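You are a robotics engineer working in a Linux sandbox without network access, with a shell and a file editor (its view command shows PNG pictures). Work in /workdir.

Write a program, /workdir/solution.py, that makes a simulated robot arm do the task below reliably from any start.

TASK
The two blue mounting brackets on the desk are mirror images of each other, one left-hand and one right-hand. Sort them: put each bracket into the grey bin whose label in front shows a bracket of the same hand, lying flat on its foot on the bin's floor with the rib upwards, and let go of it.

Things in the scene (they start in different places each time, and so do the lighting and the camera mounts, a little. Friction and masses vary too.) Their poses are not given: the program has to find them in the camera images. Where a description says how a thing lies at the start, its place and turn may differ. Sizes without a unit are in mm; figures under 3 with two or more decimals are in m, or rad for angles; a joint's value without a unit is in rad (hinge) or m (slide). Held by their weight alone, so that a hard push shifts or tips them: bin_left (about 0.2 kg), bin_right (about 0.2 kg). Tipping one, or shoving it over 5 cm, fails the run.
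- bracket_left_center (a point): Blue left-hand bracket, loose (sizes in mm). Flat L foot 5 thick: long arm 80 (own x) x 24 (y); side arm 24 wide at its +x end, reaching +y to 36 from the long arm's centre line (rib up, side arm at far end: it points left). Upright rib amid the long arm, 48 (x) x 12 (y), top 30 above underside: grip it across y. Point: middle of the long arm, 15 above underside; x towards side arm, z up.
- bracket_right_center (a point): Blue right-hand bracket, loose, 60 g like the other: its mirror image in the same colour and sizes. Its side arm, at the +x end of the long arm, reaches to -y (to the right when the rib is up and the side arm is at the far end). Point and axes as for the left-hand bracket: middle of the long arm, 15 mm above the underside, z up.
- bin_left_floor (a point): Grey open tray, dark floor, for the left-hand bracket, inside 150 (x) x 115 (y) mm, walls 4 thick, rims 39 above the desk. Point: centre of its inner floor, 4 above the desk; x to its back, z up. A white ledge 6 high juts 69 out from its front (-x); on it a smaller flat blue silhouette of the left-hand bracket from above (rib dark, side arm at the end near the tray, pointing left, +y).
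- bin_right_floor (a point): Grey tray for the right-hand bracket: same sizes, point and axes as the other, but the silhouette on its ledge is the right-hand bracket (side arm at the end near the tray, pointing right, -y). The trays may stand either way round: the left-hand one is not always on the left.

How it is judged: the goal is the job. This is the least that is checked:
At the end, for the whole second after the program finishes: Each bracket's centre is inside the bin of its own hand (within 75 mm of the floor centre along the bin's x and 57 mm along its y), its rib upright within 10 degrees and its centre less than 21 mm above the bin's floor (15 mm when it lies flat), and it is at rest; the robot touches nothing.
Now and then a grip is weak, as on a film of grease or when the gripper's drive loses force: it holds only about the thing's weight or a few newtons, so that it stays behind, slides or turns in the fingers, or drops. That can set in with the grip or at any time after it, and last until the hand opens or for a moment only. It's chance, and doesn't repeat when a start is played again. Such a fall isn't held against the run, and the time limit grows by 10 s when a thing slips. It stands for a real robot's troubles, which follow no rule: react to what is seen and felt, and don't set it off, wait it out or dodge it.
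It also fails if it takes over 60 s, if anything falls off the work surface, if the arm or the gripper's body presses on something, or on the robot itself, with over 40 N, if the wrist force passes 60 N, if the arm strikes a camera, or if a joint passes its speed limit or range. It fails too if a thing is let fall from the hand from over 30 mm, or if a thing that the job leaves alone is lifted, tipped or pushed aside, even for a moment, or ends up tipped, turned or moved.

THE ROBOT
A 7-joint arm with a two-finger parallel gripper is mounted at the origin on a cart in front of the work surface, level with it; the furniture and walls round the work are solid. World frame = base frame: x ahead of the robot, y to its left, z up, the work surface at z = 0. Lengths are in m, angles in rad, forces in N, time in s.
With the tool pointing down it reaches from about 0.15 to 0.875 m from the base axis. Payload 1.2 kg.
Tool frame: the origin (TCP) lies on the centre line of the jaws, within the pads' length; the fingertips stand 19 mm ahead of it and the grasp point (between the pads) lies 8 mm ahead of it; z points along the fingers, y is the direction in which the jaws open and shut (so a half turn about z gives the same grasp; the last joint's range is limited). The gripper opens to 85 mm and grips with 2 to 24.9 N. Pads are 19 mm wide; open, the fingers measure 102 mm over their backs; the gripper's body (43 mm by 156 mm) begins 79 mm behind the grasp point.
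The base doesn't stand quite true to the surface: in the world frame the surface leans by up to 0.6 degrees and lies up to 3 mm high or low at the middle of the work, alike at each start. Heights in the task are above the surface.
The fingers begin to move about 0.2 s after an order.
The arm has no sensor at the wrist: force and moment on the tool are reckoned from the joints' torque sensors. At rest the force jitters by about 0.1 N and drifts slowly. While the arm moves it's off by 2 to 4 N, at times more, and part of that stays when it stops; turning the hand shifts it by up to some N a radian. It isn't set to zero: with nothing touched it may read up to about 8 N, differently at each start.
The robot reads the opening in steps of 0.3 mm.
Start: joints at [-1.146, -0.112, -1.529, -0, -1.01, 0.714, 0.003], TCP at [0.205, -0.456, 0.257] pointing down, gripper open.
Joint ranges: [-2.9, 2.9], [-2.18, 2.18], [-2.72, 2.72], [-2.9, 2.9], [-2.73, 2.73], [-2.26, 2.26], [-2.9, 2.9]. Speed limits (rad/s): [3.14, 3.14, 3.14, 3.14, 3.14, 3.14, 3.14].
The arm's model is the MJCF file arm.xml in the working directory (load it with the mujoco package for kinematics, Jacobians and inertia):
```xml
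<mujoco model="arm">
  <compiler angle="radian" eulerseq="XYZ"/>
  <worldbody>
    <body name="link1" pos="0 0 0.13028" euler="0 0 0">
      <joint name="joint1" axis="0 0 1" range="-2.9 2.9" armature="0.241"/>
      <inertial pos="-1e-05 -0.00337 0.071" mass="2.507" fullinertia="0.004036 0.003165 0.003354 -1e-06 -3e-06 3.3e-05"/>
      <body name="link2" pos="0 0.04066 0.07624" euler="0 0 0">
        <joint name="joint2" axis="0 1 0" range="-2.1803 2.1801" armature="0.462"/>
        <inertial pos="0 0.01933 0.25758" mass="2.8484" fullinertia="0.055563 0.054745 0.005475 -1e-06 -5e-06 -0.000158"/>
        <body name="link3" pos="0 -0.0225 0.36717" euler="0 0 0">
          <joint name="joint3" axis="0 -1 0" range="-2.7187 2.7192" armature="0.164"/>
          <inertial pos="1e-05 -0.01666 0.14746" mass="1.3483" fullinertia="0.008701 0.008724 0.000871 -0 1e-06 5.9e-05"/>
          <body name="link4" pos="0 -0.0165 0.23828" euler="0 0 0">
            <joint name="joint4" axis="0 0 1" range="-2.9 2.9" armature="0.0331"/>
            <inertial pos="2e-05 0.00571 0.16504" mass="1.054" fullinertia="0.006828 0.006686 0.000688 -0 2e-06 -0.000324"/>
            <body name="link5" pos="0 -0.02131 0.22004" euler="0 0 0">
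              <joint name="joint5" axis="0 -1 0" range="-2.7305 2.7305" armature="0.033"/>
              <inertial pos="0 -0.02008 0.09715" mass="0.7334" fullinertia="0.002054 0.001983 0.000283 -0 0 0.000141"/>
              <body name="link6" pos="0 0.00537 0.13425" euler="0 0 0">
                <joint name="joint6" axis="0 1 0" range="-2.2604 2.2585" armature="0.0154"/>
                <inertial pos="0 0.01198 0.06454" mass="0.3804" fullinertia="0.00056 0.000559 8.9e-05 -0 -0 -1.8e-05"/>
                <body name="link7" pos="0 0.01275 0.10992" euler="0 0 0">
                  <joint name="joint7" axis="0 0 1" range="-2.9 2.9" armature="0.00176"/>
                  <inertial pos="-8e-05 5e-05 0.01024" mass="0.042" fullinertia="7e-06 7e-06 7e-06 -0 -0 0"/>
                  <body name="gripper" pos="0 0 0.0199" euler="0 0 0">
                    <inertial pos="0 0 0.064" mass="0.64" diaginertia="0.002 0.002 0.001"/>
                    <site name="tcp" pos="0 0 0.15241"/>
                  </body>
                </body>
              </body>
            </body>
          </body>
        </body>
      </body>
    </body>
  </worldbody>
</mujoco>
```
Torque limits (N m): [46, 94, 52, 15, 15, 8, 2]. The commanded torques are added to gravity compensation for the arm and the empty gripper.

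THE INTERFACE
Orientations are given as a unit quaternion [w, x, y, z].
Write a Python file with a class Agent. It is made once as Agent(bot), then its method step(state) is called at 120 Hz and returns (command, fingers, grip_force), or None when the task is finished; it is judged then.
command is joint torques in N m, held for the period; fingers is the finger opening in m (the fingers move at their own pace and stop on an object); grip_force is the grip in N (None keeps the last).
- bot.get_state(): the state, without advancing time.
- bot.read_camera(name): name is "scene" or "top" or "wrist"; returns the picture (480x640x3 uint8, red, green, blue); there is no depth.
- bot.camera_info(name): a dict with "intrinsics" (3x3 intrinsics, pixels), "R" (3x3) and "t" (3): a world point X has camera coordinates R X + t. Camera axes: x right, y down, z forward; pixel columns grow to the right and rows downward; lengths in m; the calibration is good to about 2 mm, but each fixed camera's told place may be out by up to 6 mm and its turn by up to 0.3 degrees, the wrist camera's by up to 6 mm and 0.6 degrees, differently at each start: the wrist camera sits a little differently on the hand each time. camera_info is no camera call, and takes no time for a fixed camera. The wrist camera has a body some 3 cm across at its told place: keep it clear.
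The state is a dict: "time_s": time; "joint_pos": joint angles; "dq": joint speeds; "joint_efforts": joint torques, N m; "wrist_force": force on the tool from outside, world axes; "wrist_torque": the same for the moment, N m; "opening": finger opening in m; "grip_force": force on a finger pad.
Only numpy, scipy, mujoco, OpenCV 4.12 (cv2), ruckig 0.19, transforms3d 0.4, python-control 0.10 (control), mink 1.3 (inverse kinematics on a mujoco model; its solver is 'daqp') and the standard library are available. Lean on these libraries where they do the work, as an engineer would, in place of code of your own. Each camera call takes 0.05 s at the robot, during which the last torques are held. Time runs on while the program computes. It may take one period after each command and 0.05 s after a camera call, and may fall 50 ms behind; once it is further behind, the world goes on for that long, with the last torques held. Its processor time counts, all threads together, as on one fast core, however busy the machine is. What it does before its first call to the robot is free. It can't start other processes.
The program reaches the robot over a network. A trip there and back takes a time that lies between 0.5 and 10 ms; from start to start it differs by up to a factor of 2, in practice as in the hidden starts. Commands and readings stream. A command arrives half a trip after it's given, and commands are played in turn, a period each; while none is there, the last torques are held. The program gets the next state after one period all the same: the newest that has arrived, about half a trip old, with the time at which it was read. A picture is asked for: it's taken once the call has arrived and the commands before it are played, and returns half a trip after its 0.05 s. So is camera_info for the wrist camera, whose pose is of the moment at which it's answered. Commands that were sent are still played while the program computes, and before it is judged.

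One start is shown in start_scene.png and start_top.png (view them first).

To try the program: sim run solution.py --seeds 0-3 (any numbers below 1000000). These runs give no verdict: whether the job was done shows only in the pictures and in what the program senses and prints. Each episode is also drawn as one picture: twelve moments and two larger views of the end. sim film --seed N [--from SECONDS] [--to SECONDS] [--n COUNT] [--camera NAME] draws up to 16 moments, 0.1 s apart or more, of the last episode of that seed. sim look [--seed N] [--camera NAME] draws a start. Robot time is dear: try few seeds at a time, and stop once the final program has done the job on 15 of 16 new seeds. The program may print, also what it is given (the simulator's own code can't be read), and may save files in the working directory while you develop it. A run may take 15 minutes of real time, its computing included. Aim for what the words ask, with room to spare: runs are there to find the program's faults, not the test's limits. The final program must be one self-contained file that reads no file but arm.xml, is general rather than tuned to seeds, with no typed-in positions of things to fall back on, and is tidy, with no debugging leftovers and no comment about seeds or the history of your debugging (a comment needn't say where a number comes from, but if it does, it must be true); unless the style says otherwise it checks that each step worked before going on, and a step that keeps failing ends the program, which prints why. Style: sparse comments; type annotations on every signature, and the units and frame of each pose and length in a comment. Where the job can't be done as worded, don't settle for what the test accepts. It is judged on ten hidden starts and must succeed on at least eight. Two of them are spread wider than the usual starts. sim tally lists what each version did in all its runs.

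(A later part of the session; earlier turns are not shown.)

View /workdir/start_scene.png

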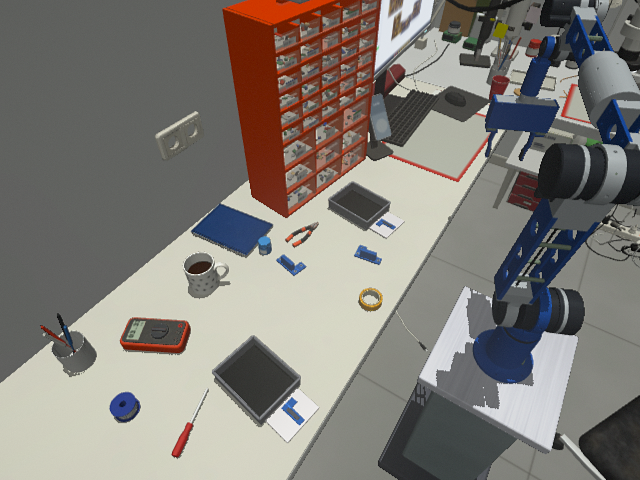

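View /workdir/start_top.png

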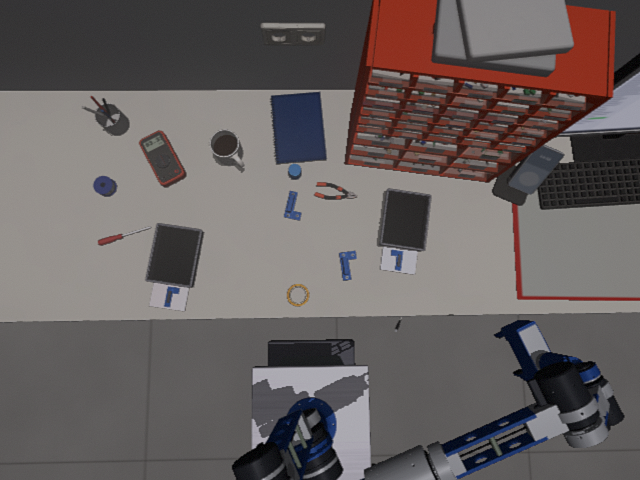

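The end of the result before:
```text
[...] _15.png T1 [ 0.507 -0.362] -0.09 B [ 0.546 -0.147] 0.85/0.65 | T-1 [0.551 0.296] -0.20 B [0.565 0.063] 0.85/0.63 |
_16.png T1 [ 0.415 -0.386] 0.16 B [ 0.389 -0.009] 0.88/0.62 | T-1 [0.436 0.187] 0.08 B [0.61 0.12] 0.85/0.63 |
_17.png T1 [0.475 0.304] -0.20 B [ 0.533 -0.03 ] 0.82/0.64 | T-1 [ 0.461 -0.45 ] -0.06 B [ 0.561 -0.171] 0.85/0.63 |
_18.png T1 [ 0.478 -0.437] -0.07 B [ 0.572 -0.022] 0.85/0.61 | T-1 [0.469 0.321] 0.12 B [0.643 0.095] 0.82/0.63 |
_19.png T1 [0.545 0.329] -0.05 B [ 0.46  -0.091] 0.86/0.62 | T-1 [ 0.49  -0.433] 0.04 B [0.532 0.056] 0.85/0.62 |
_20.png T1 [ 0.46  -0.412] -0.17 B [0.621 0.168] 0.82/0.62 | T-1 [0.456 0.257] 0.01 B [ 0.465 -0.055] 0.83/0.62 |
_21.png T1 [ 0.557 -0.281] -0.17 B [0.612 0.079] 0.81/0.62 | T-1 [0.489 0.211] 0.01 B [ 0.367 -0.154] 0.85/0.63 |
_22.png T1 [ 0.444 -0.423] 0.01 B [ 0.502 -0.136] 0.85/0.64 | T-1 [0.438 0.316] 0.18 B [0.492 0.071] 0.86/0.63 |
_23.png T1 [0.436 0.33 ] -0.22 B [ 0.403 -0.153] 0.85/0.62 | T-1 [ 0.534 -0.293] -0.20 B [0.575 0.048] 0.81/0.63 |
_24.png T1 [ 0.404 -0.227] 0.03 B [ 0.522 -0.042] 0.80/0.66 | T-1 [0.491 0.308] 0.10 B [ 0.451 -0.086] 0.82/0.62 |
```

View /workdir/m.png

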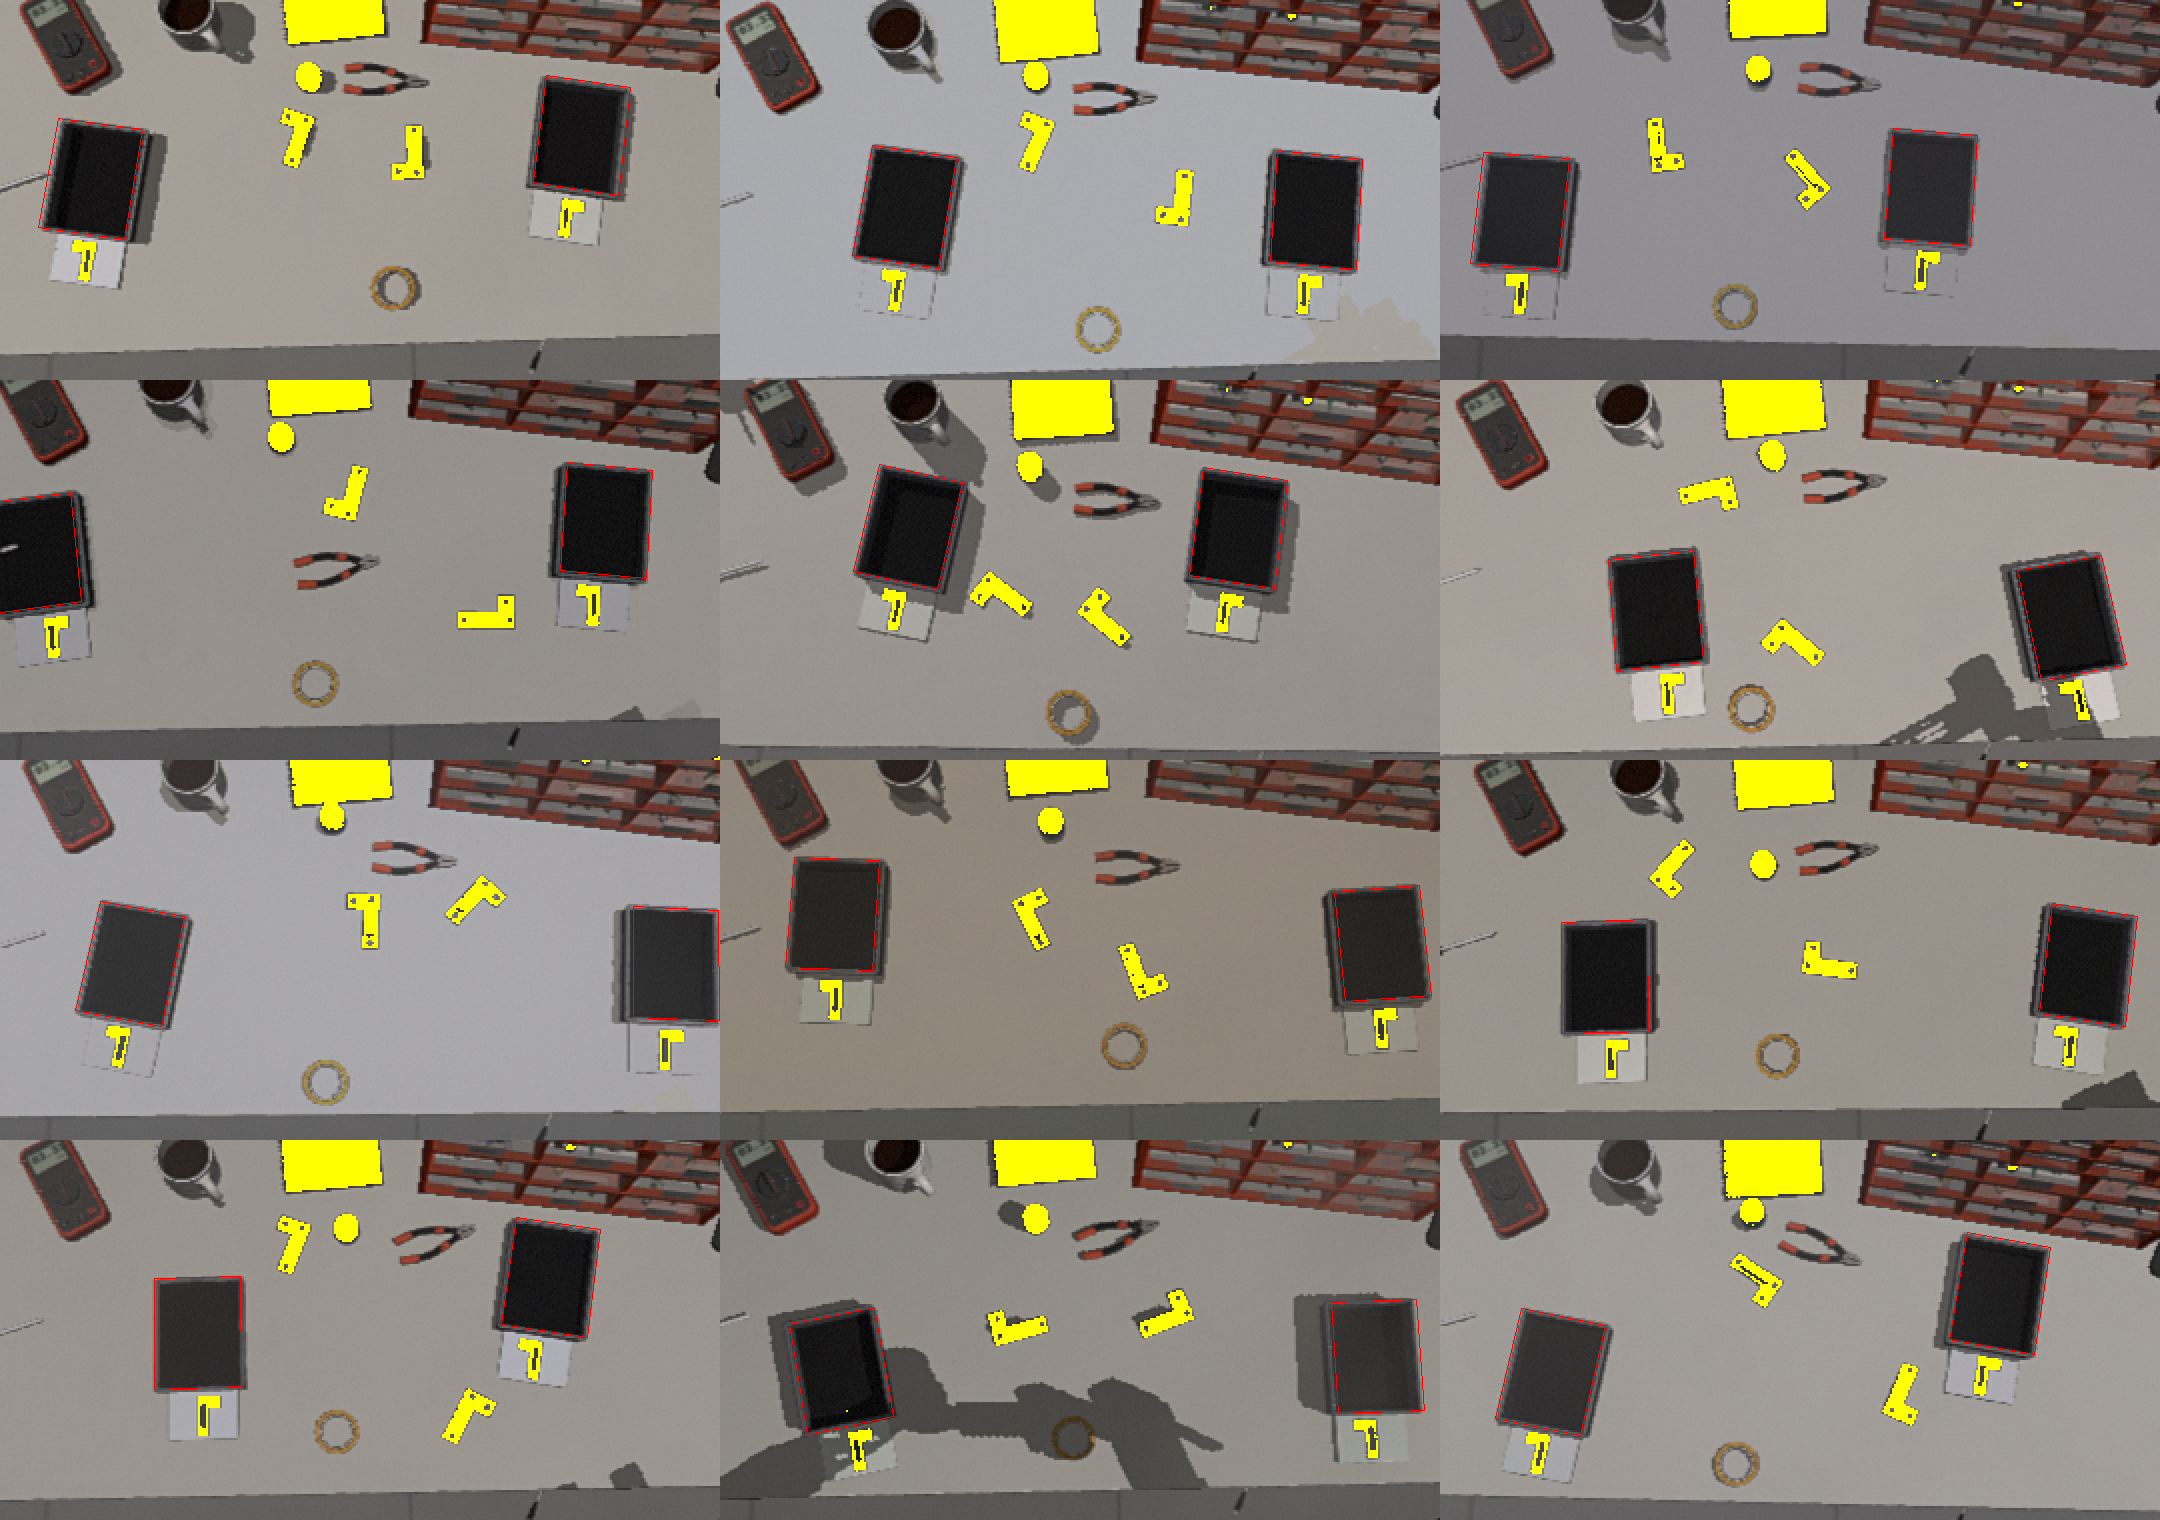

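```bash
cd /workdir; python - <<'E'
s=open('dev/a_vision.py').read()
s=s.replace('''            z = (TRAY_FLOOR + TRAY_RIM) / 2
            centre, size, degrees = cv2.minAreaRect(view.on_plane(outline, z)[:, :2].astype(np.float32))
''','''            centre, size, degrees = cv2.minAreaRect(view.on_plane(outline, TRAY_RIM)[:, :2].astype(np.float32))
''').replace("view.area(outline, z) < 0.85","view.area(outline, TRAY_RIM) < 0.85").replace("np.arange(0.14, 0.52, 0.04)","np.arange(0.14, 0.7, 0.035)")
s=s.replace('''def wrap(''','''class Setback(Exception):
    """A failed attempt, after which the bracket is looked for again."""


def wrap(''')
s=s.replace('''    @property
    def yaw(self) -> float:
        return float(np.arctan2(self.rotation[1, 0], self.rotation[0, 0]))
''','''    @property
    def yaw(self) -> float:
        return yaw_and_lean(self.rotation)[0]

    @property
    def lean(self) -> Array:
        return yaw_and_lean(self.rotation)[1]
''')
s=s.replace('''@dataclass
class Bracket:''','''def leaning(yaw: float, lean: Array) -> Array:
    """The rotation by `yaw` about z followed by the level rotation vector `lean` (x, y); rad, world."""
    return Rotation.from_rotvec([*lean, 0.0]).as_matrix() @ rot_z(yaw)


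def yaw_and_lean(rotation: Array) -> tuple[float, Array]:
    """The inverse of `leaning`."""
    swing, _ = Rotation.align_vectors(rotation[:, 2], [0.0, 0.0, 1.0])
    twist = swing.as_matrix().T @ rotation
    return float(np.arctan2(twist[1, 0], twist[0, 0])), swing.as_rotvec()[:2]


@dataclass
class Bracket:''')
s=s.replace('''    def on_ledge(''','''    def margin(self, points: Array) -> float:
        """How far (m) the world points all stay inside the walls; negative if one is outside."""
        return float((TRAY_INSIDE / 2 - np.abs(self.local(points)[..., :2])).min())

    def on_ledge(''')
s=s.replace('''        self.blue = ((blue''','''        self.red = ((red > 2 * green + 10) & (red > 2 * blue + 10)).astype(np.uint8)
        self.blue = ((blue''')
s=s.replace('''class Blob:''','''def find_cabinet(view: View) -> Array:
    """A convex outline (m, world x and y) that covers the footprint of the tall red cabinet."""
    red = cv2.morphologyEx(view.red, cv2.MORPH_CLOSE, np.ones((5, 5)))
    patches = outlines(red)
    if not patches:
        raise Failure("the cabinet is not in the top picture")
    return cv2.convexHull(view.on_plane(max(patches, key=cv2.contourArea), 0.0)[:, :2].astype(np.float32))


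class Blob:''')
s=s.replace('''        start = min((np.array([0, 0, yaw]) for yaw in np.radians(np.arange(0, 360, 12))), key=cost)
        simplex = start + np.vstack([np.zeros(3), np.diag([0.003, 0.003, 0.1])])
        fit = minimize(cost, start, method="Nelder-Mead", options={"initial_simplex": simplex, "maxfev": 70})
        return replace(bracket(fit.x), match=1 - fit.fun)
''','''        start = min((np.array([0, 0, yaw]) for yaw in np.radians(np.arange(0, 360, 12))), key=cost)
        best, misfit = descend(cost, start, [0.003, 0.003, 0.1], 80)
        return replace(bracket(best), match=1 - misfit)
''')
s=s.replace('''class Blob:''','''def descend(cost: Callable[[Array], float], start: Array, steps: list[float], calls: int) -> tuple[Array, float]:
    simplex = start + np.vstack([np.zeros(len(steps)), np.diag(steps)])
    fit = minimize(cost, start, method="Nelder-Mead", options={"initial_simplex": simplex, "maxfev": calls})
    return fit.x, float(fit.fun)


class Blob:''')
s=s.replace('''        self.mask = cv2.resize(patch''','''        self.place = view.on_plane(self.centroid, 0.01)[0]  # m, world, if it lies on the desk
        self.mask = cv2.resize(patch''')
s+='''

def fit_leaning(seen: list[Blob], flat: Bracket) -> Bracket:
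    """The pose, free in all six axes, that best explains one bracket seen from several places."""
    pivot = np.array([0.0, 0.0, 0.012])  # m, bracket frame
    # Least-squares meeting point of the rays through the patches' middles; m, world.
    rays = [(blob.view.origin, blob.place - blob.view.origin) for blob in seen]
    across = [np.eye(3) - np.outer(ray, ray) / (ray @ ray) for _, ray in rays]
    middle = np.linalg.solve(sum(across), sum(a @ origin for a, (origin, _) in zip(across, rays)))

    def bracket(p: Array) -> Bracket:
        rotation = Rotation.from_rotvec(p[3:]).as_matrix() @ flat.rotation
        return Bracket(flat.hand, p[:3] - rotation @ pivot, rotation)

    def cost(p: Array) -> float:
        candidate = bracket(p)
        return 1 - sum(blob.overlap(candidate) for blob in seen) / len(seen)

    centre = middle - flat.rotation @ [0.005, 0.004 * flat.hand, 0.0]
    leans = [(0.0, 0.0), (0.5, 0.0), (-0.5, 0.0), (0.0, 0.5), (0.0, -0.5)]
    steps = [0.003, 0.003, 0.006, 0.2, 0.2, 0.1]
    fits = [descend(cost, np.array([*centre, *lean, 0.0]), steps, 150) for lean in leans]
    best, misfit = descend(cost, min(fits, key=lambda fit: fit[1])[0], steps, 300)
    return replace(bracket(best), match=1 - misfit)
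'''
open('dev/a_vision.py','w').write(s)

s=open('dev/b_arm.py').read()
s=s.replace("Rotation.from_rotvec([pose[4], pose[5], 0.0]).as_matrix() @ rot_z(pose[3]) @ POINTING_DOWN","leaning(pose[3], pose[4:]) @ POINTING_DOWN")
s=s.replace('''        yaw = np.arctan2(-self.rotation[1, 0], -self.rotation[0, 0])
        lean = Rotation.from_matrix(self.rotation @ (rot_z(yaw) @ POINTING_DOWN).T).as_rotvec()
        self.pose = np.array([*self.position, yaw, *lean[:2]])
        self.velocity, self.acceleration = np.zeros(6), np.zeros(6)
''','''        yaw, lean = yaw_and_lean(self.rotation @ POINTING_DOWN)
        self.pose = np.array([*self.position, yaw, *lean])  # the pose being followed
''')
s=s.replace('''        self.sense(state)
        self.reference.update''','''        self.q_motor = np.array(state["joint_pos"])
        self.sense(state)
        self.reference.update''')
s=s.replace('''        self.force = np.array(state["wrist_force"])
''','''        self.force = np.array(state["wrist_force"])
''')
s=s.replace('''        self.force += 0.2 * (state["wrist_force"] - self.force)
''','''        self.force += 0.25 * (state["wrist_force"] - self.force)
        # The angles include the gears' backlash, the speeds don't: blending them keeps the loop from rattling in it.
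        self.q_motor += DT * self.data.qvel
        self.q_motor += DT * self.BLEND_RATE * (self.data.qpos - self.q_motor)
''')
s=s.replace("error = self.reference.q - self.data.qpos","error = self.reference.q - self.q_motor")
s=s.replace('''    INTEGRAL_RATE = 5.0  # 1/s
    INTEGRAL_LIMIT = np.array([5.0, 8, 6, 2, 2, 1.2, 0.4])  # N m
''','''    BLEND_RATE = np.array([3.0, 8, 8, 4, 8, 8, 8])  # 1/s
    INTEGRAL_RATE = 3.0  # 1/s
    INTEGRAL_LIMIT = np.array([2.5, 6, 5, 1.2, 1.2, 0.8, 0.2])  # N m
    DRY_FRICTION = np.array([0.7, 2.8, 2.1, 0.15, 0.24, 0.15, 0.028])  # N m
    VISCOUS_FRICTION = np.array([1.0, 1.0, 1.2, 0.5, 0.6, 0.55, 0.2])  # N m s/rad
''')
s=s.replace('''        self.integral = np.clip(self.integral + self.INTEGRAL_RATE * DT * spring, -self.INTEGRAL_LIMIT, self.INTEGRAL_LIMIT)
        return np.clip(spring + rest + self.integral + self.data.qfrc_bias, -self.TORQUE_LIMIT, self.TORQUE_LIMIT)
''','''        self.integral += self.INTEGRAL_RATE * DT * spring
        self.integral = np.clip(self.integral, -self.INTEGRAL_LIMIT, self.INTEGRAL_LIMIT)
        friction = self.DRY_FRICTION * np.tanh(dq / 0.015) + self.VISCOUS_FRICTION * dq
        total = spring + rest + self.integral + friction + self.data.qfrc_bias
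        return np.clip(total, -self.TORQUE_LIMIT, self.TORQUE_LIMIT)
''')
s=s[:s.index("    def settle(")]+'''    def wait_until(self, done: Callable[[], bool], timeout: float) -> Steps:
        """Returns whether `done` came to hold in time."""
        for _ in range(round(timeout / DT)):
            yield
            if done():
                return True
        return False

    def settle(self, tolerance: float = 0.002) -> Steps:
        """Gives the TCP a moment to come to rest within `tolerance` (m) of its pose."""
        yield from self.wait(0.1)
        yield from self.wait_until(
            lambda: np.linalg.norm(self.position - self.pose[:3]) < tolerance and np.abs(self.data.qvel).max() < 0.02,
            0.6)

    def feel_down(self, goal: Array, speed: float, push: float, until: Callable[[], bool] = lambda: False) -> Steps:
        """Like `move`, but also stops when the tool is pushed up by `push` (N), and then eases off."""
        baseline = self.force[2]
        stopped = yield from self.move(goal, speed, lambda: self.force[2] - baseline > push or until())
        if stopped:
            self.pose[2] = max(self.pose[2], self.position[2] - 0.001)
        return stopped

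    def at_height(self, z: float) -> Array:
        """The present pose with the TCP at the height z (m, world)."""
        return np.array([*self.pose[:2], z, *self.pose[3:]])
'''
s=s.replace('''            self.pose[2] = max(self.pose[2], self.position[2] - 0.001)
''','''            yield from self.move(self.at_height(max(self.pose[2], self.position[2] - 0.0005)))
''')
s=s.replace("until: Callable[[], bool] | None = None","until: Callable[[], bool] = lambda: False").replace("not stopped and until is not None and until()","not stopped and until()")
open('dev/b_arm.py','w').write(s)
E
cat > dev/c_task.py <<'E'


GRIP_POINT = np.array([0.003, 0.0, 0.031])  # m, bracket frame: the TCP, over the centre of mass
FINGERTIP = 0.019  # m, tool z
VIEW_HEIGHT = 0.16  # m, TCP above the desk
CARRY_HEIGHT = 0.10  # m, TCP above the desk: the foot passes 0.03 over the rims
PLACE_POINT = np.array([-0.013, 0.0, TRAY_FLOOR + GRIP_POINT[2]])  # m, tray frame: TCP; keeps the camera over the tray
OPEN, AJAR = 0.085, 0.032  # m, finger openings
GRIP_FORCE = 22.0  # N
# The wrist camera and the corners of the gripper's body as circles (x, y, radius); m, world axes at yaw 0.
HAND_OUTLINE = np.array([[0.070, -0.024, 0.021], [0.0, 0.070, 0.023], [0.0, -0.070, 0.023]])
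WRIST_TURN = 2.65  # rad, greatest yaw away from the arm's own direction
MATCH_TOP, MATCH_WRIST = 0.72, 0.82  # least silhouette overlaps
MAX_LEAN, MAX_HAND_LEAN = 0.9, 0.45  # rad: of a bracket that can still be picked, and of the hand
ATTEMPTS = 4


def azimuth(point: Array) -> float:
    return float(np.arctan2(point[1], point[0]))


class Agent:
    def __init__(self, bot: Any) -> None:
        self.bot = bot
        self.arm = Arm()
        self.trays: dict[int, Tray] = {}
        self.brackets: dict[int, Bracket] = {}  # as last seen or let go
        self.cabinet = np.zeros((0, 2), np.float32)  # m, world x and y
        self.top_shift = np.zeros(3)  # m, world: error of the top camera's told place
        self.wrist_shift = np.zeros(3)  # m, tool frame: error of the wrist camera's told place
        self.arm.start(bot.get_state())
        self.home = self.arm.pose.copy()
        self.script = self.run()

    def step(self, state: dict[str, Any]) -> tuple[Array, float, float] | None:
        self.arm.sense(state)
        try:
            next(self.script)
        except StopIteration:
            return None
        return self.arm.torques(), self.arm.fingers, GRIP_FORCE

    def run(self) -> Steps:
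        try:
            yield from self.survey()
            order = sorted(self.brackets, key=lambda hand: self.brackets[hand].position[0])
            yield from self.calibrate(order[0])
            for hand in order:
                yield from self.sort(hand)
            print("Both brackets lie in their trays.")
        except Failure as failure:
            print(f"Giving up: {failure}.")
        yield from self.arm.wait(0.2)

    def sort(self, hand: int) -> Steps:
        bracket = yield from self.inspect(hand, disturbed=False)
        for _ in range(ATTEMPTS):
            disturbed = False
            try:
                yield from self.pick(bracket)
                yield from self.carry(hand)
                yield from self.set_down(hand)
            except Setback as setback:
                print(f"{self.arm.state['time_s']:.1f} s, {HAND_NAMES[hand]} bracket: {setback}.")
                disturbed = True
            yield from self.withdraw()
            bracket = yield from self.inspect(hand, disturbed)
            if not bracket.lean.any() and self.trays[hand].margin(bracket.corners()) > -0.008:
                return
        raise Failure(f"the {HAND_NAMES[hand]} bracket is not in its tray after {ATTEMPTS} attempts")

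    # Seeing

    def top_view(self) -> View:
        return View(self.bot.read_camera("top"), self.bot.camera_info("top"), self.top_shift)

    def wrist_view(self) -> View:
        """A wrist picture whose blue mask leaves out the fingers."""
        info = self.bot.camera_info("wrist")
        view = View(self.bot.read_camera("wrist"), info, self.arm.rotation @ self.wrist_shift)
        inner = self.arm.state["opening"] / 2 - 0.012  # m, tool y
        tips = np.array([[-0.018, y, FINGERTIP] for y in (inner, -inner)]) @ self.arm.rotation.T + self.arm.position
        (left, row), (right, _) = view.project(tips).astype(int)
        view.blue[row:, :left] = view.blue[row:, right:] = 0
        return view

    def support(self, point: Array) -> float:
        """Height (m) of what a bracket lying flat at the world point rests on."""
        return TRAY_FLOOR if any(tray.margin(point) > 0 for tray in self.trays.values()) else 0.0

    def best_flat(self, candidates: list[Blob], hand: int) -> tuple[Blob, Bracket] | None:
        fits = [(blob, blob.fit_flat(hand, self.support(blob.place))) for blob in candidates]
        return max(fits, key=lambda fit: fit[1].match, default=None)

    def spot_from_top(self, view: View, hand: int) -> Bracket | None:
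        fit = self.best_flat(blobs(view), hand)
        return fit[1] if fit and fit[1].match > MATCH_TOP else None

    def spot_from_wrist(self, hand: int) -> tuple[Blob, Bracket] | None:
        """The patch most like this bracket near where it is thought to be."""
        own, other = self.brackets[hand].position, self.brackets[-hand].position
        near = [blob for blob in blobs(self.wrist_view())
                if np.linalg.norm((blob.place - own)[:2]) < 0.15 and np.linalg.norm((blob.place - other)[:2]) > 0.02]
        return self.best_flat(near, hand)

    def survey(self) -> Steps:
        for _ in range(3):
            yield from self.arm.wait(0.25)
            view = self.top_view()
            self.cabinet = find_cabinet(view)
            self.trays = find_trays(view)
            self.brackets = {hand: found for hand in HAND_NAMES if (found := self.spot_from_top(view, hand))}
            if len(self.trays) == len(self.brackets) == 2:
                return
        raise Failure(f"the top picture shows {len(self.trays)} of 2 trays and {len(self.brackets)} of 2 brackets")

    def calibrate(self, hand: int) -> Steps:
        """Finds both cameras' level offsets by looking at one bracket with the hand turned two ways."""
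        rough = self.brackets[hand]
        grip_yaw = self.choose_yaw(rough.position, rough.yaw)
        places, rotations = [], []
        for yaw in (self.choose_yaw(rough.position, grip_yaw + np.pi / 2), grip_yaw):
            yield from self.hover(rough.position, yaw)
            fit = self.spot_from_wrist(hand)
            if not fit or fit[1].match < MATCH_WRIST:
                print("The wrist camera has no clear view to calibrate on; using the told camera places.")
                return
            places.append(fit[1].position)
            rotations.append(self.arm.rotation)
        self.wrist_shift[:2] = np.linalg.solve((rotations[0] - rotations[1])[:2, :2], (places[1] - places[0])[:2])
        self.top_shift[:2] = (places[1] + rotations[1] @ self.wrist_shift - rough.position)[:2]
        self.cabinet += self.top_shift[:2].astype(np.float32)
        for tray in self.trays.values():
            tray.centre += self.top_shift
        for bracket in self.brackets.values():
            bracket.position += self.top_shift

    def inspect(self, hand: int, disturbed: bool) -> Steps:
        """Returns the bracket's pose, measured with the wrist camera."""
        bracket = None
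        if not disturbed:
            bracket = yield from self.inspect_flat(hand)
        if bracket is None:
            bracket = yield from self.inspect_freely(hand)
        if bracket is None:
            yield from self.arm.move(self.home)
            yield from self.arm.settle()
            if rough := self.spot_from_top(self.top_view(), hand):
                self.brackets[hand] = rough
                bracket = yield from self.inspect_freely(hand)
        if bracket is None:
            raise Failure(f"the {HAND_NAMES[hand]} bracket is nowhere to be seen with its rib upwards")
        self.brackets[hand] = bracket
        return bracket

    def inspect_flat(self, hand: int) -> Steps:
        """One look; returns None unless the bracket lies flat about where it is expected."""
        expected = self.brackets[hand]
        yield from self.hover(expected.position, self.choose_yaw(expected.position, expected.yaw))
        fit = self.spot_from_wrist(hand)
        if fit and fit[1].match > MATCH_WRIST and np.linalg.norm(fit[1].position - expected.position) < 0.015:
            return fit[1]
        return None

    def inspect_freely(self, hand: int) -> Steps:
        """Two looks at a bracket that may have fallen and be leaning on something; returns None if they disagree."""
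        seen, flats = [], []
        for setback in (0.0, 0.08):  # m, towards the robot
            place = self.brackets[hand].position
            outward = azimuth(place)
            yield from self.hover(place - rot_z(outward) @ [setback, 0.0, 0.0], outward)
            fit = self.spot_from_wrist(hand)
            if not fit:
                return None
            seen.append(fit[0])
            flats.append(fit[1])
            if len(seen) == 1:
                self.brackets[hand] = fit[1]
        free = fit_leaning(seen, max(flats, key=lambda flat: flat.match))
        if free.match < MATCH_WRIST - 0.04 or np.linalg.norm(free.lean) > MAX_LEAN:
            return None
        if np.linalg.norm(free.lean) < 0.2 and free.position[2] < 0.016:
            return max(flats, key=lambda flat: flat.match)
        return free

    # Moving

    def clearance(self, point: Array, yaw: float) -> float:
        """Level distance (m) from the hand, pointing down over the world point, to the cabinet."""
        centres = point[:2] + HAND_OUTLINE[:, :2] @ rot_z(yaw)[:2, :2].T
        outside = [-cv2.pointPolygonTest(self.cabinet, tuple(centre), True) for centre in centres]
        return float((outside - HAND_OUTLINE[:, 2]).min())

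    def choose_yaw(self, point: Array, axis: float) -> float:
        """Of the two hand yaws along `axis` (rad, world), the one that is clear of the cabinet and turns less."""
        outward = azimuth(point)
        yaws = [outward + turn for turn in (wrap(axis - outward), wrap(axis + np.pi - outward))
                if abs(turn) < WRIST_TURN]
        return max(yaws, key=lambda yaw: (min(self.clearance(point, yaw), 0.02), -abs(yaw - outward)))

    def hover(self, point: Array, yaw: float) -> Steps:
        """Brings the open hand to the viewing height over the world point (m), or as near as the cabinet allows."""
        inward = -rot_z(azimuth(point))[:, 0]
        while self.clearance(point, yaw) < 0.01 and point[0] > 0.3:
            point = point + 0.005 * inward
        self.arm.fingers = OPEN
        yield from self.arm.wait(0.05)
        yield from self.arm.move(np.array([*point[:2], VIEW_HEIGHT, yaw, 0.0, 0.0]))
        yield from self.arm.wait_until(lambda: self.arm.state["opening"] > OPEN - 0.003, 1.0)
        yield from self.arm.settle(0.004)

    def dropped(self) -> bool:
        return self.arm.state["opening"] < RIB_WIDTH - 0.004

    def grip_is_weak(self) -> bool:
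        return self.dropped() or self.arm.state["grip_force"] < 0.4 * GRIP_FORCE

    def pick(self, bracket: Bracket) -> Steps:
        """Grips the rib and lifts the bracket; puts it back if the grip does not hold."""
        arm = self.arm
        point = bracket.position + bracket.rotation @ GRIP_POINT  # m, world
        yaw = self.choose_yaw(point, bracket.yaw)
        if self.clearance(point, yaw) < 0:
            raise Failure(f"the {HAND_NAMES[bracket.hand]} bracket is too near the cabinet for the hand")
        lean = bracket.lean / max(1.0, np.linalg.norm(bracket.lean) / MAX_HAND_LEAN)
        grip = np.array([*point, yaw, *lean])
        above = grip + np.r_[0.03 * leaning(yaw, lean)[:, 2], np.zeros(3)]

        arm.fingers = AJAR
        yield from arm.wait(0.05)
        if abs(yaw - arm.pose[3]) > 0.2 or np.linalg.norm((above - arm.pose)[:2]) > 0.02:
            yield from arm.move(np.array([*above[:2], VIEW_HEIGHT, *above[3:]]))
        yield from arm.move(above, 0.25)
        yield from arm.wait_until(lambda: arm.state["opening"] < AJAR + 0.002, 1.0)
        yield from arm.settle()
        if (yield from arm.feel_down(grip, 0.05, 5.0)) and arm.position[2] > grip[2] + 0.008:
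            raise Setback("the fingers met something on the way down")

        arm.fingers = 0.0
        yield from arm.wait_until(lambda: arm.state["opening"] < RIB_WIDTH + 0.002, 1.0)
        yield from arm.wait(0.15)
        if abs(arm.state["opening"] - RIB_WIDTH) > 0.003:
            yield from self.let_go()
            raise Setback("the fingers did not close on the rib")

        before = self.wrist_view()
        grip = arm.pose.copy()
        yield from arm.wait(0.05)
        slipped = yield from arm.move(arm.at_height(max(CARRY_HEIGHT, grip[2] + 0.05)), 0.15, self.grip_is_weak)
        if not slipped:
            yield from arm.wait(0.05)
            slipped = has_moved(before, self.wrist_view(), bracket) or self.grip_is_weak()
        if slipped:
            if not self.dropped():
                yield from arm.wait(0.05)
                yield from arm.feel_down(grip, 0.05, 4.0, self.dropped)
            yield from self.let_go(if_holding=True)
            raise Setback("it slipped on being lifted")

    def carry(self, hand: int) -> Steps:
        arm, tray = self.arm, self.trays[hand]
        over = tray.centre + rot_z(tray.yaw) @ PLACE_POINT  # m, world
        goals = [np.array([*over[:2], CARRY_HEIGHT, self.choose_yaw(over, tray.yaw), 0.0, 0.0])]
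        # The tall clutter stands at the back of the desk: leave it behind before turning.
        if arm.pose[0] > tray.centre[0] + 0.06:
            goals.insert(0, arm.pose - [0.05, 0.0, 0.0, 0.0, 0.0, 0.0])
        for goal in goals:
            lost = yield from arm.move(goal, 0.3, self.dropped)
            self.expect_under_hand(hand, bracket_yaw=None)
            if lost:
                raise Setback("it fell on the way")

    def set_down(self, hand: int) -> Steps:
        arm, floor = self.arm, PLACE_POINT[2]
        yield from arm.settle(0.004)
        if not (yield from arm.feel_down(arm.at_height(floor + 0.012), 0.1, 8.0, self.dropped)):
            yield from arm.wait(0.1)
            yield from arm.feel_down(arm.at_height(floor - 0.009), 0.025, 4.0, self.dropped)
        if self.dropped():
            raise Setback("it fell into the tray")
        if arm.position[2] > floor + 0.028:
            raise Failure(f"the {HAND_NAMES[hand]} bracket meets something high above its tray's floor")
        yield from self.let_go()

    def let_go(self) -> Steps:
        self.arm.fingers = AJAR
        if not (yield from self.arm.wait_until(lambda: self.arm.state["opening"] > AJAR - 0.004, 1.5)):
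            raise Failure("the fingers do not open")

    def withdraw(self) -> Steps:
        arm = self.arm
        if arm.pose[4:].any() and arm.pose[2] < CARRY_HEIGHT:
            yield from arm.move(arm.pose + np.r_[-0.03 * arm.rotation[:, 2], np.zeros(3)], 0.1)
        yield from arm.move(arm.at_height(VIEW_HEIGHT), 0.25)
E
python - <<'E'
s=open('/workdir/dev/c_task.py').read()
s=s.replace('''            if not self.dropped():
                yield from arm.wait(0.05)
                yield from arm.feel_down(grip, 0.05, 4.0, self.dropped)
            yield from self.let_go(if_holding=True)
''','''            yield from arm.wait(0.05)
            yield from arm.feel_down(grip, 0.05, 4.0, self.dropped)
            yield from self.let_go()
''')
s=s.replace("has_moved(before, self.wrist_view(), bracket)","held_overlap(before, self.wrist_view(), bracket) < 0.88")
s=s.replace("            self.expect_under_hand(hand, bracket_yaw=None)\n","            self.brackets[hand] = Bracket(hand, np.array([*arm.pose[:2], 0.0]), rot_z(arm.pose[3]))\n")
open('/workdir/dev/c_task.py','w').write(s)
open('/workdir/dev/a_vision.py','a').write('''

def held_overlap(before: View, after: View, bracket: Bracket) -> float:
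    """How alike (0 to 1) a gripped bracket looks in two wrist pictures; `bracket` is its pose in the first."""
    zone = np.zeros_like(before.blue)
    for box in before.project(bracket.corners()).astype(np.int32).reshape(-1, 8, 2):
        cv2.fillConvexPoly(zone, cv2.convexHull(box), 1)
    zone = cv2.dilate(zone, np.ones((21, 21)))
    both, either = before.blue & after.blue & zone, (before.blue | after.blue) & zone
    return cv2.countNonZero(both) / max(1, cv2.countNonZero(either))
''')
s=open('/workdir/dev/z_log.py').read()
s+='''
_ho=held_overlap
def held_overlap(*a):
    r=_ho(*a); print(f'  held {r:.3f}'); return r
_fl=fit_leaning
def fit_leaning(*a):
    r=_fl(*a); print('  free',r.position,round(r.yaw,2),r.lean,round(r.match,3)); return r
_sw=_Base.spot_from_wrist
def _f(s,h):
    r=_sw(s,h); print(f'  {s._b.t:.1f} wrist',h,r and (r[1].position,round(r[1].yaw,2),round(r[1].match,3), 'tray margin',round(s.trays[h].margin(r[1].corners()),3))); return r
_Base.spot_from_wrist=_f
_cal=_Base.calibrate
def _c(s,h):
    yield from _cal(s,h); print('  shifts',s.wrist_shift,s.top_shift,'clear',[round(s.clearance(b.position,s.choose_yaw(b.position,b.yaw)),3) for b in s.brackets.values()])
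_Base.calibrate=_c
_lg=_Base.let_go
def _l(s):
    print(f'  {s._b.t:.1f} let go z {s.arm.position[2]:.4f} ref {s.arm.pose[2]:.4f}'); yield from _lg(s)
_Base.let_go=_l
'''
open('/workdir/dev/z_log.py','w').write(s)
E
cat > dev/build.sh <<'E'
cd /workdir; cat dev/a_vision.py dev/b_arm.py dev/c_task.py > solution.py; cat solution.py dev/z_log.py > trial.py
E
sh dev/build.sh; sim run trial.py --seeds 3; python dev/plot.py 1
```

View /workdir/p.png

View /workdir/m.png

```text
seed 3: ran (34.49 s, 0.19 s of it while the program computed)
  peaks (forces smoothed over 0.04 s; joint_speed as a share of its limit): {'wrist_N': 4.11, 'joint_speed': 0.59}
  printed:
      2.8 wrist 1 (array([ 0.4809, -0.01  ,  0.    ]), -0.29, 0.924, 'tray margin', -0.17)
      4.6 wrist 1 (array([ 0.4812, -0.0104,  0.    ]), -0.32, 0.937, 'tray margin', -0.169)
      shifts [ 0.0003 -0.      0.    ] [0.0003 0.0052 0.    ] clear [0.176, 0.28]
      5.1 wrist 1 (array([ 0.4806, -0.0104,  0.    ]), -0.31, 0.94, 'tray margin', -0.164)
      7.6 let go z 0.0312 ref 0.0310
    8.0 s, left-hand bracket: it slipped on being lifted.
      10.5 wrist 1 (array([ 0.4806, -0.0106,  0.    ]), -0.32, 0.929, 'tray margin', -0.163)
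      11.4 wrist 1 (array([ 0.4808, -0.0107,  0.    ]), -0.31, 0.929, 'tray margin', -0.164)
      free [ 0.4808 -0.01   -0.0039] -0.31 [0.0542 0.0314] 0.943
      held 0.989
      18.5 let go z 0.0360 ref 0.0355
      21.0 wrist 1 (array([ 0.4872, -0.2027,  0.004 ]), 0.03, 0.974, 'tray margin', 0.019)
      22.8 wrist -1 (array([0.6617, 0.1852, 0.    ]), -1.46, 0.927, 'tray margin', -0.162)
      held 0.973
      30.4 let go z 0.0349 ref 0.0344
      32.9 wrist -1 (array([0.4513, 0.312 , 0.004 ]), 3.01, 0.985, 'tray margin', 0.021)
    Both brackets lie in their trays.
    log 1
seed 3 drawn, picture: /workdir/pics/film_3_3.png
1 run
cpu 0.0 [0.013651   0.01563068 0.01649264 0.01741137 0.01741556 0.02238281
 0.11864979 0.18250723]
```

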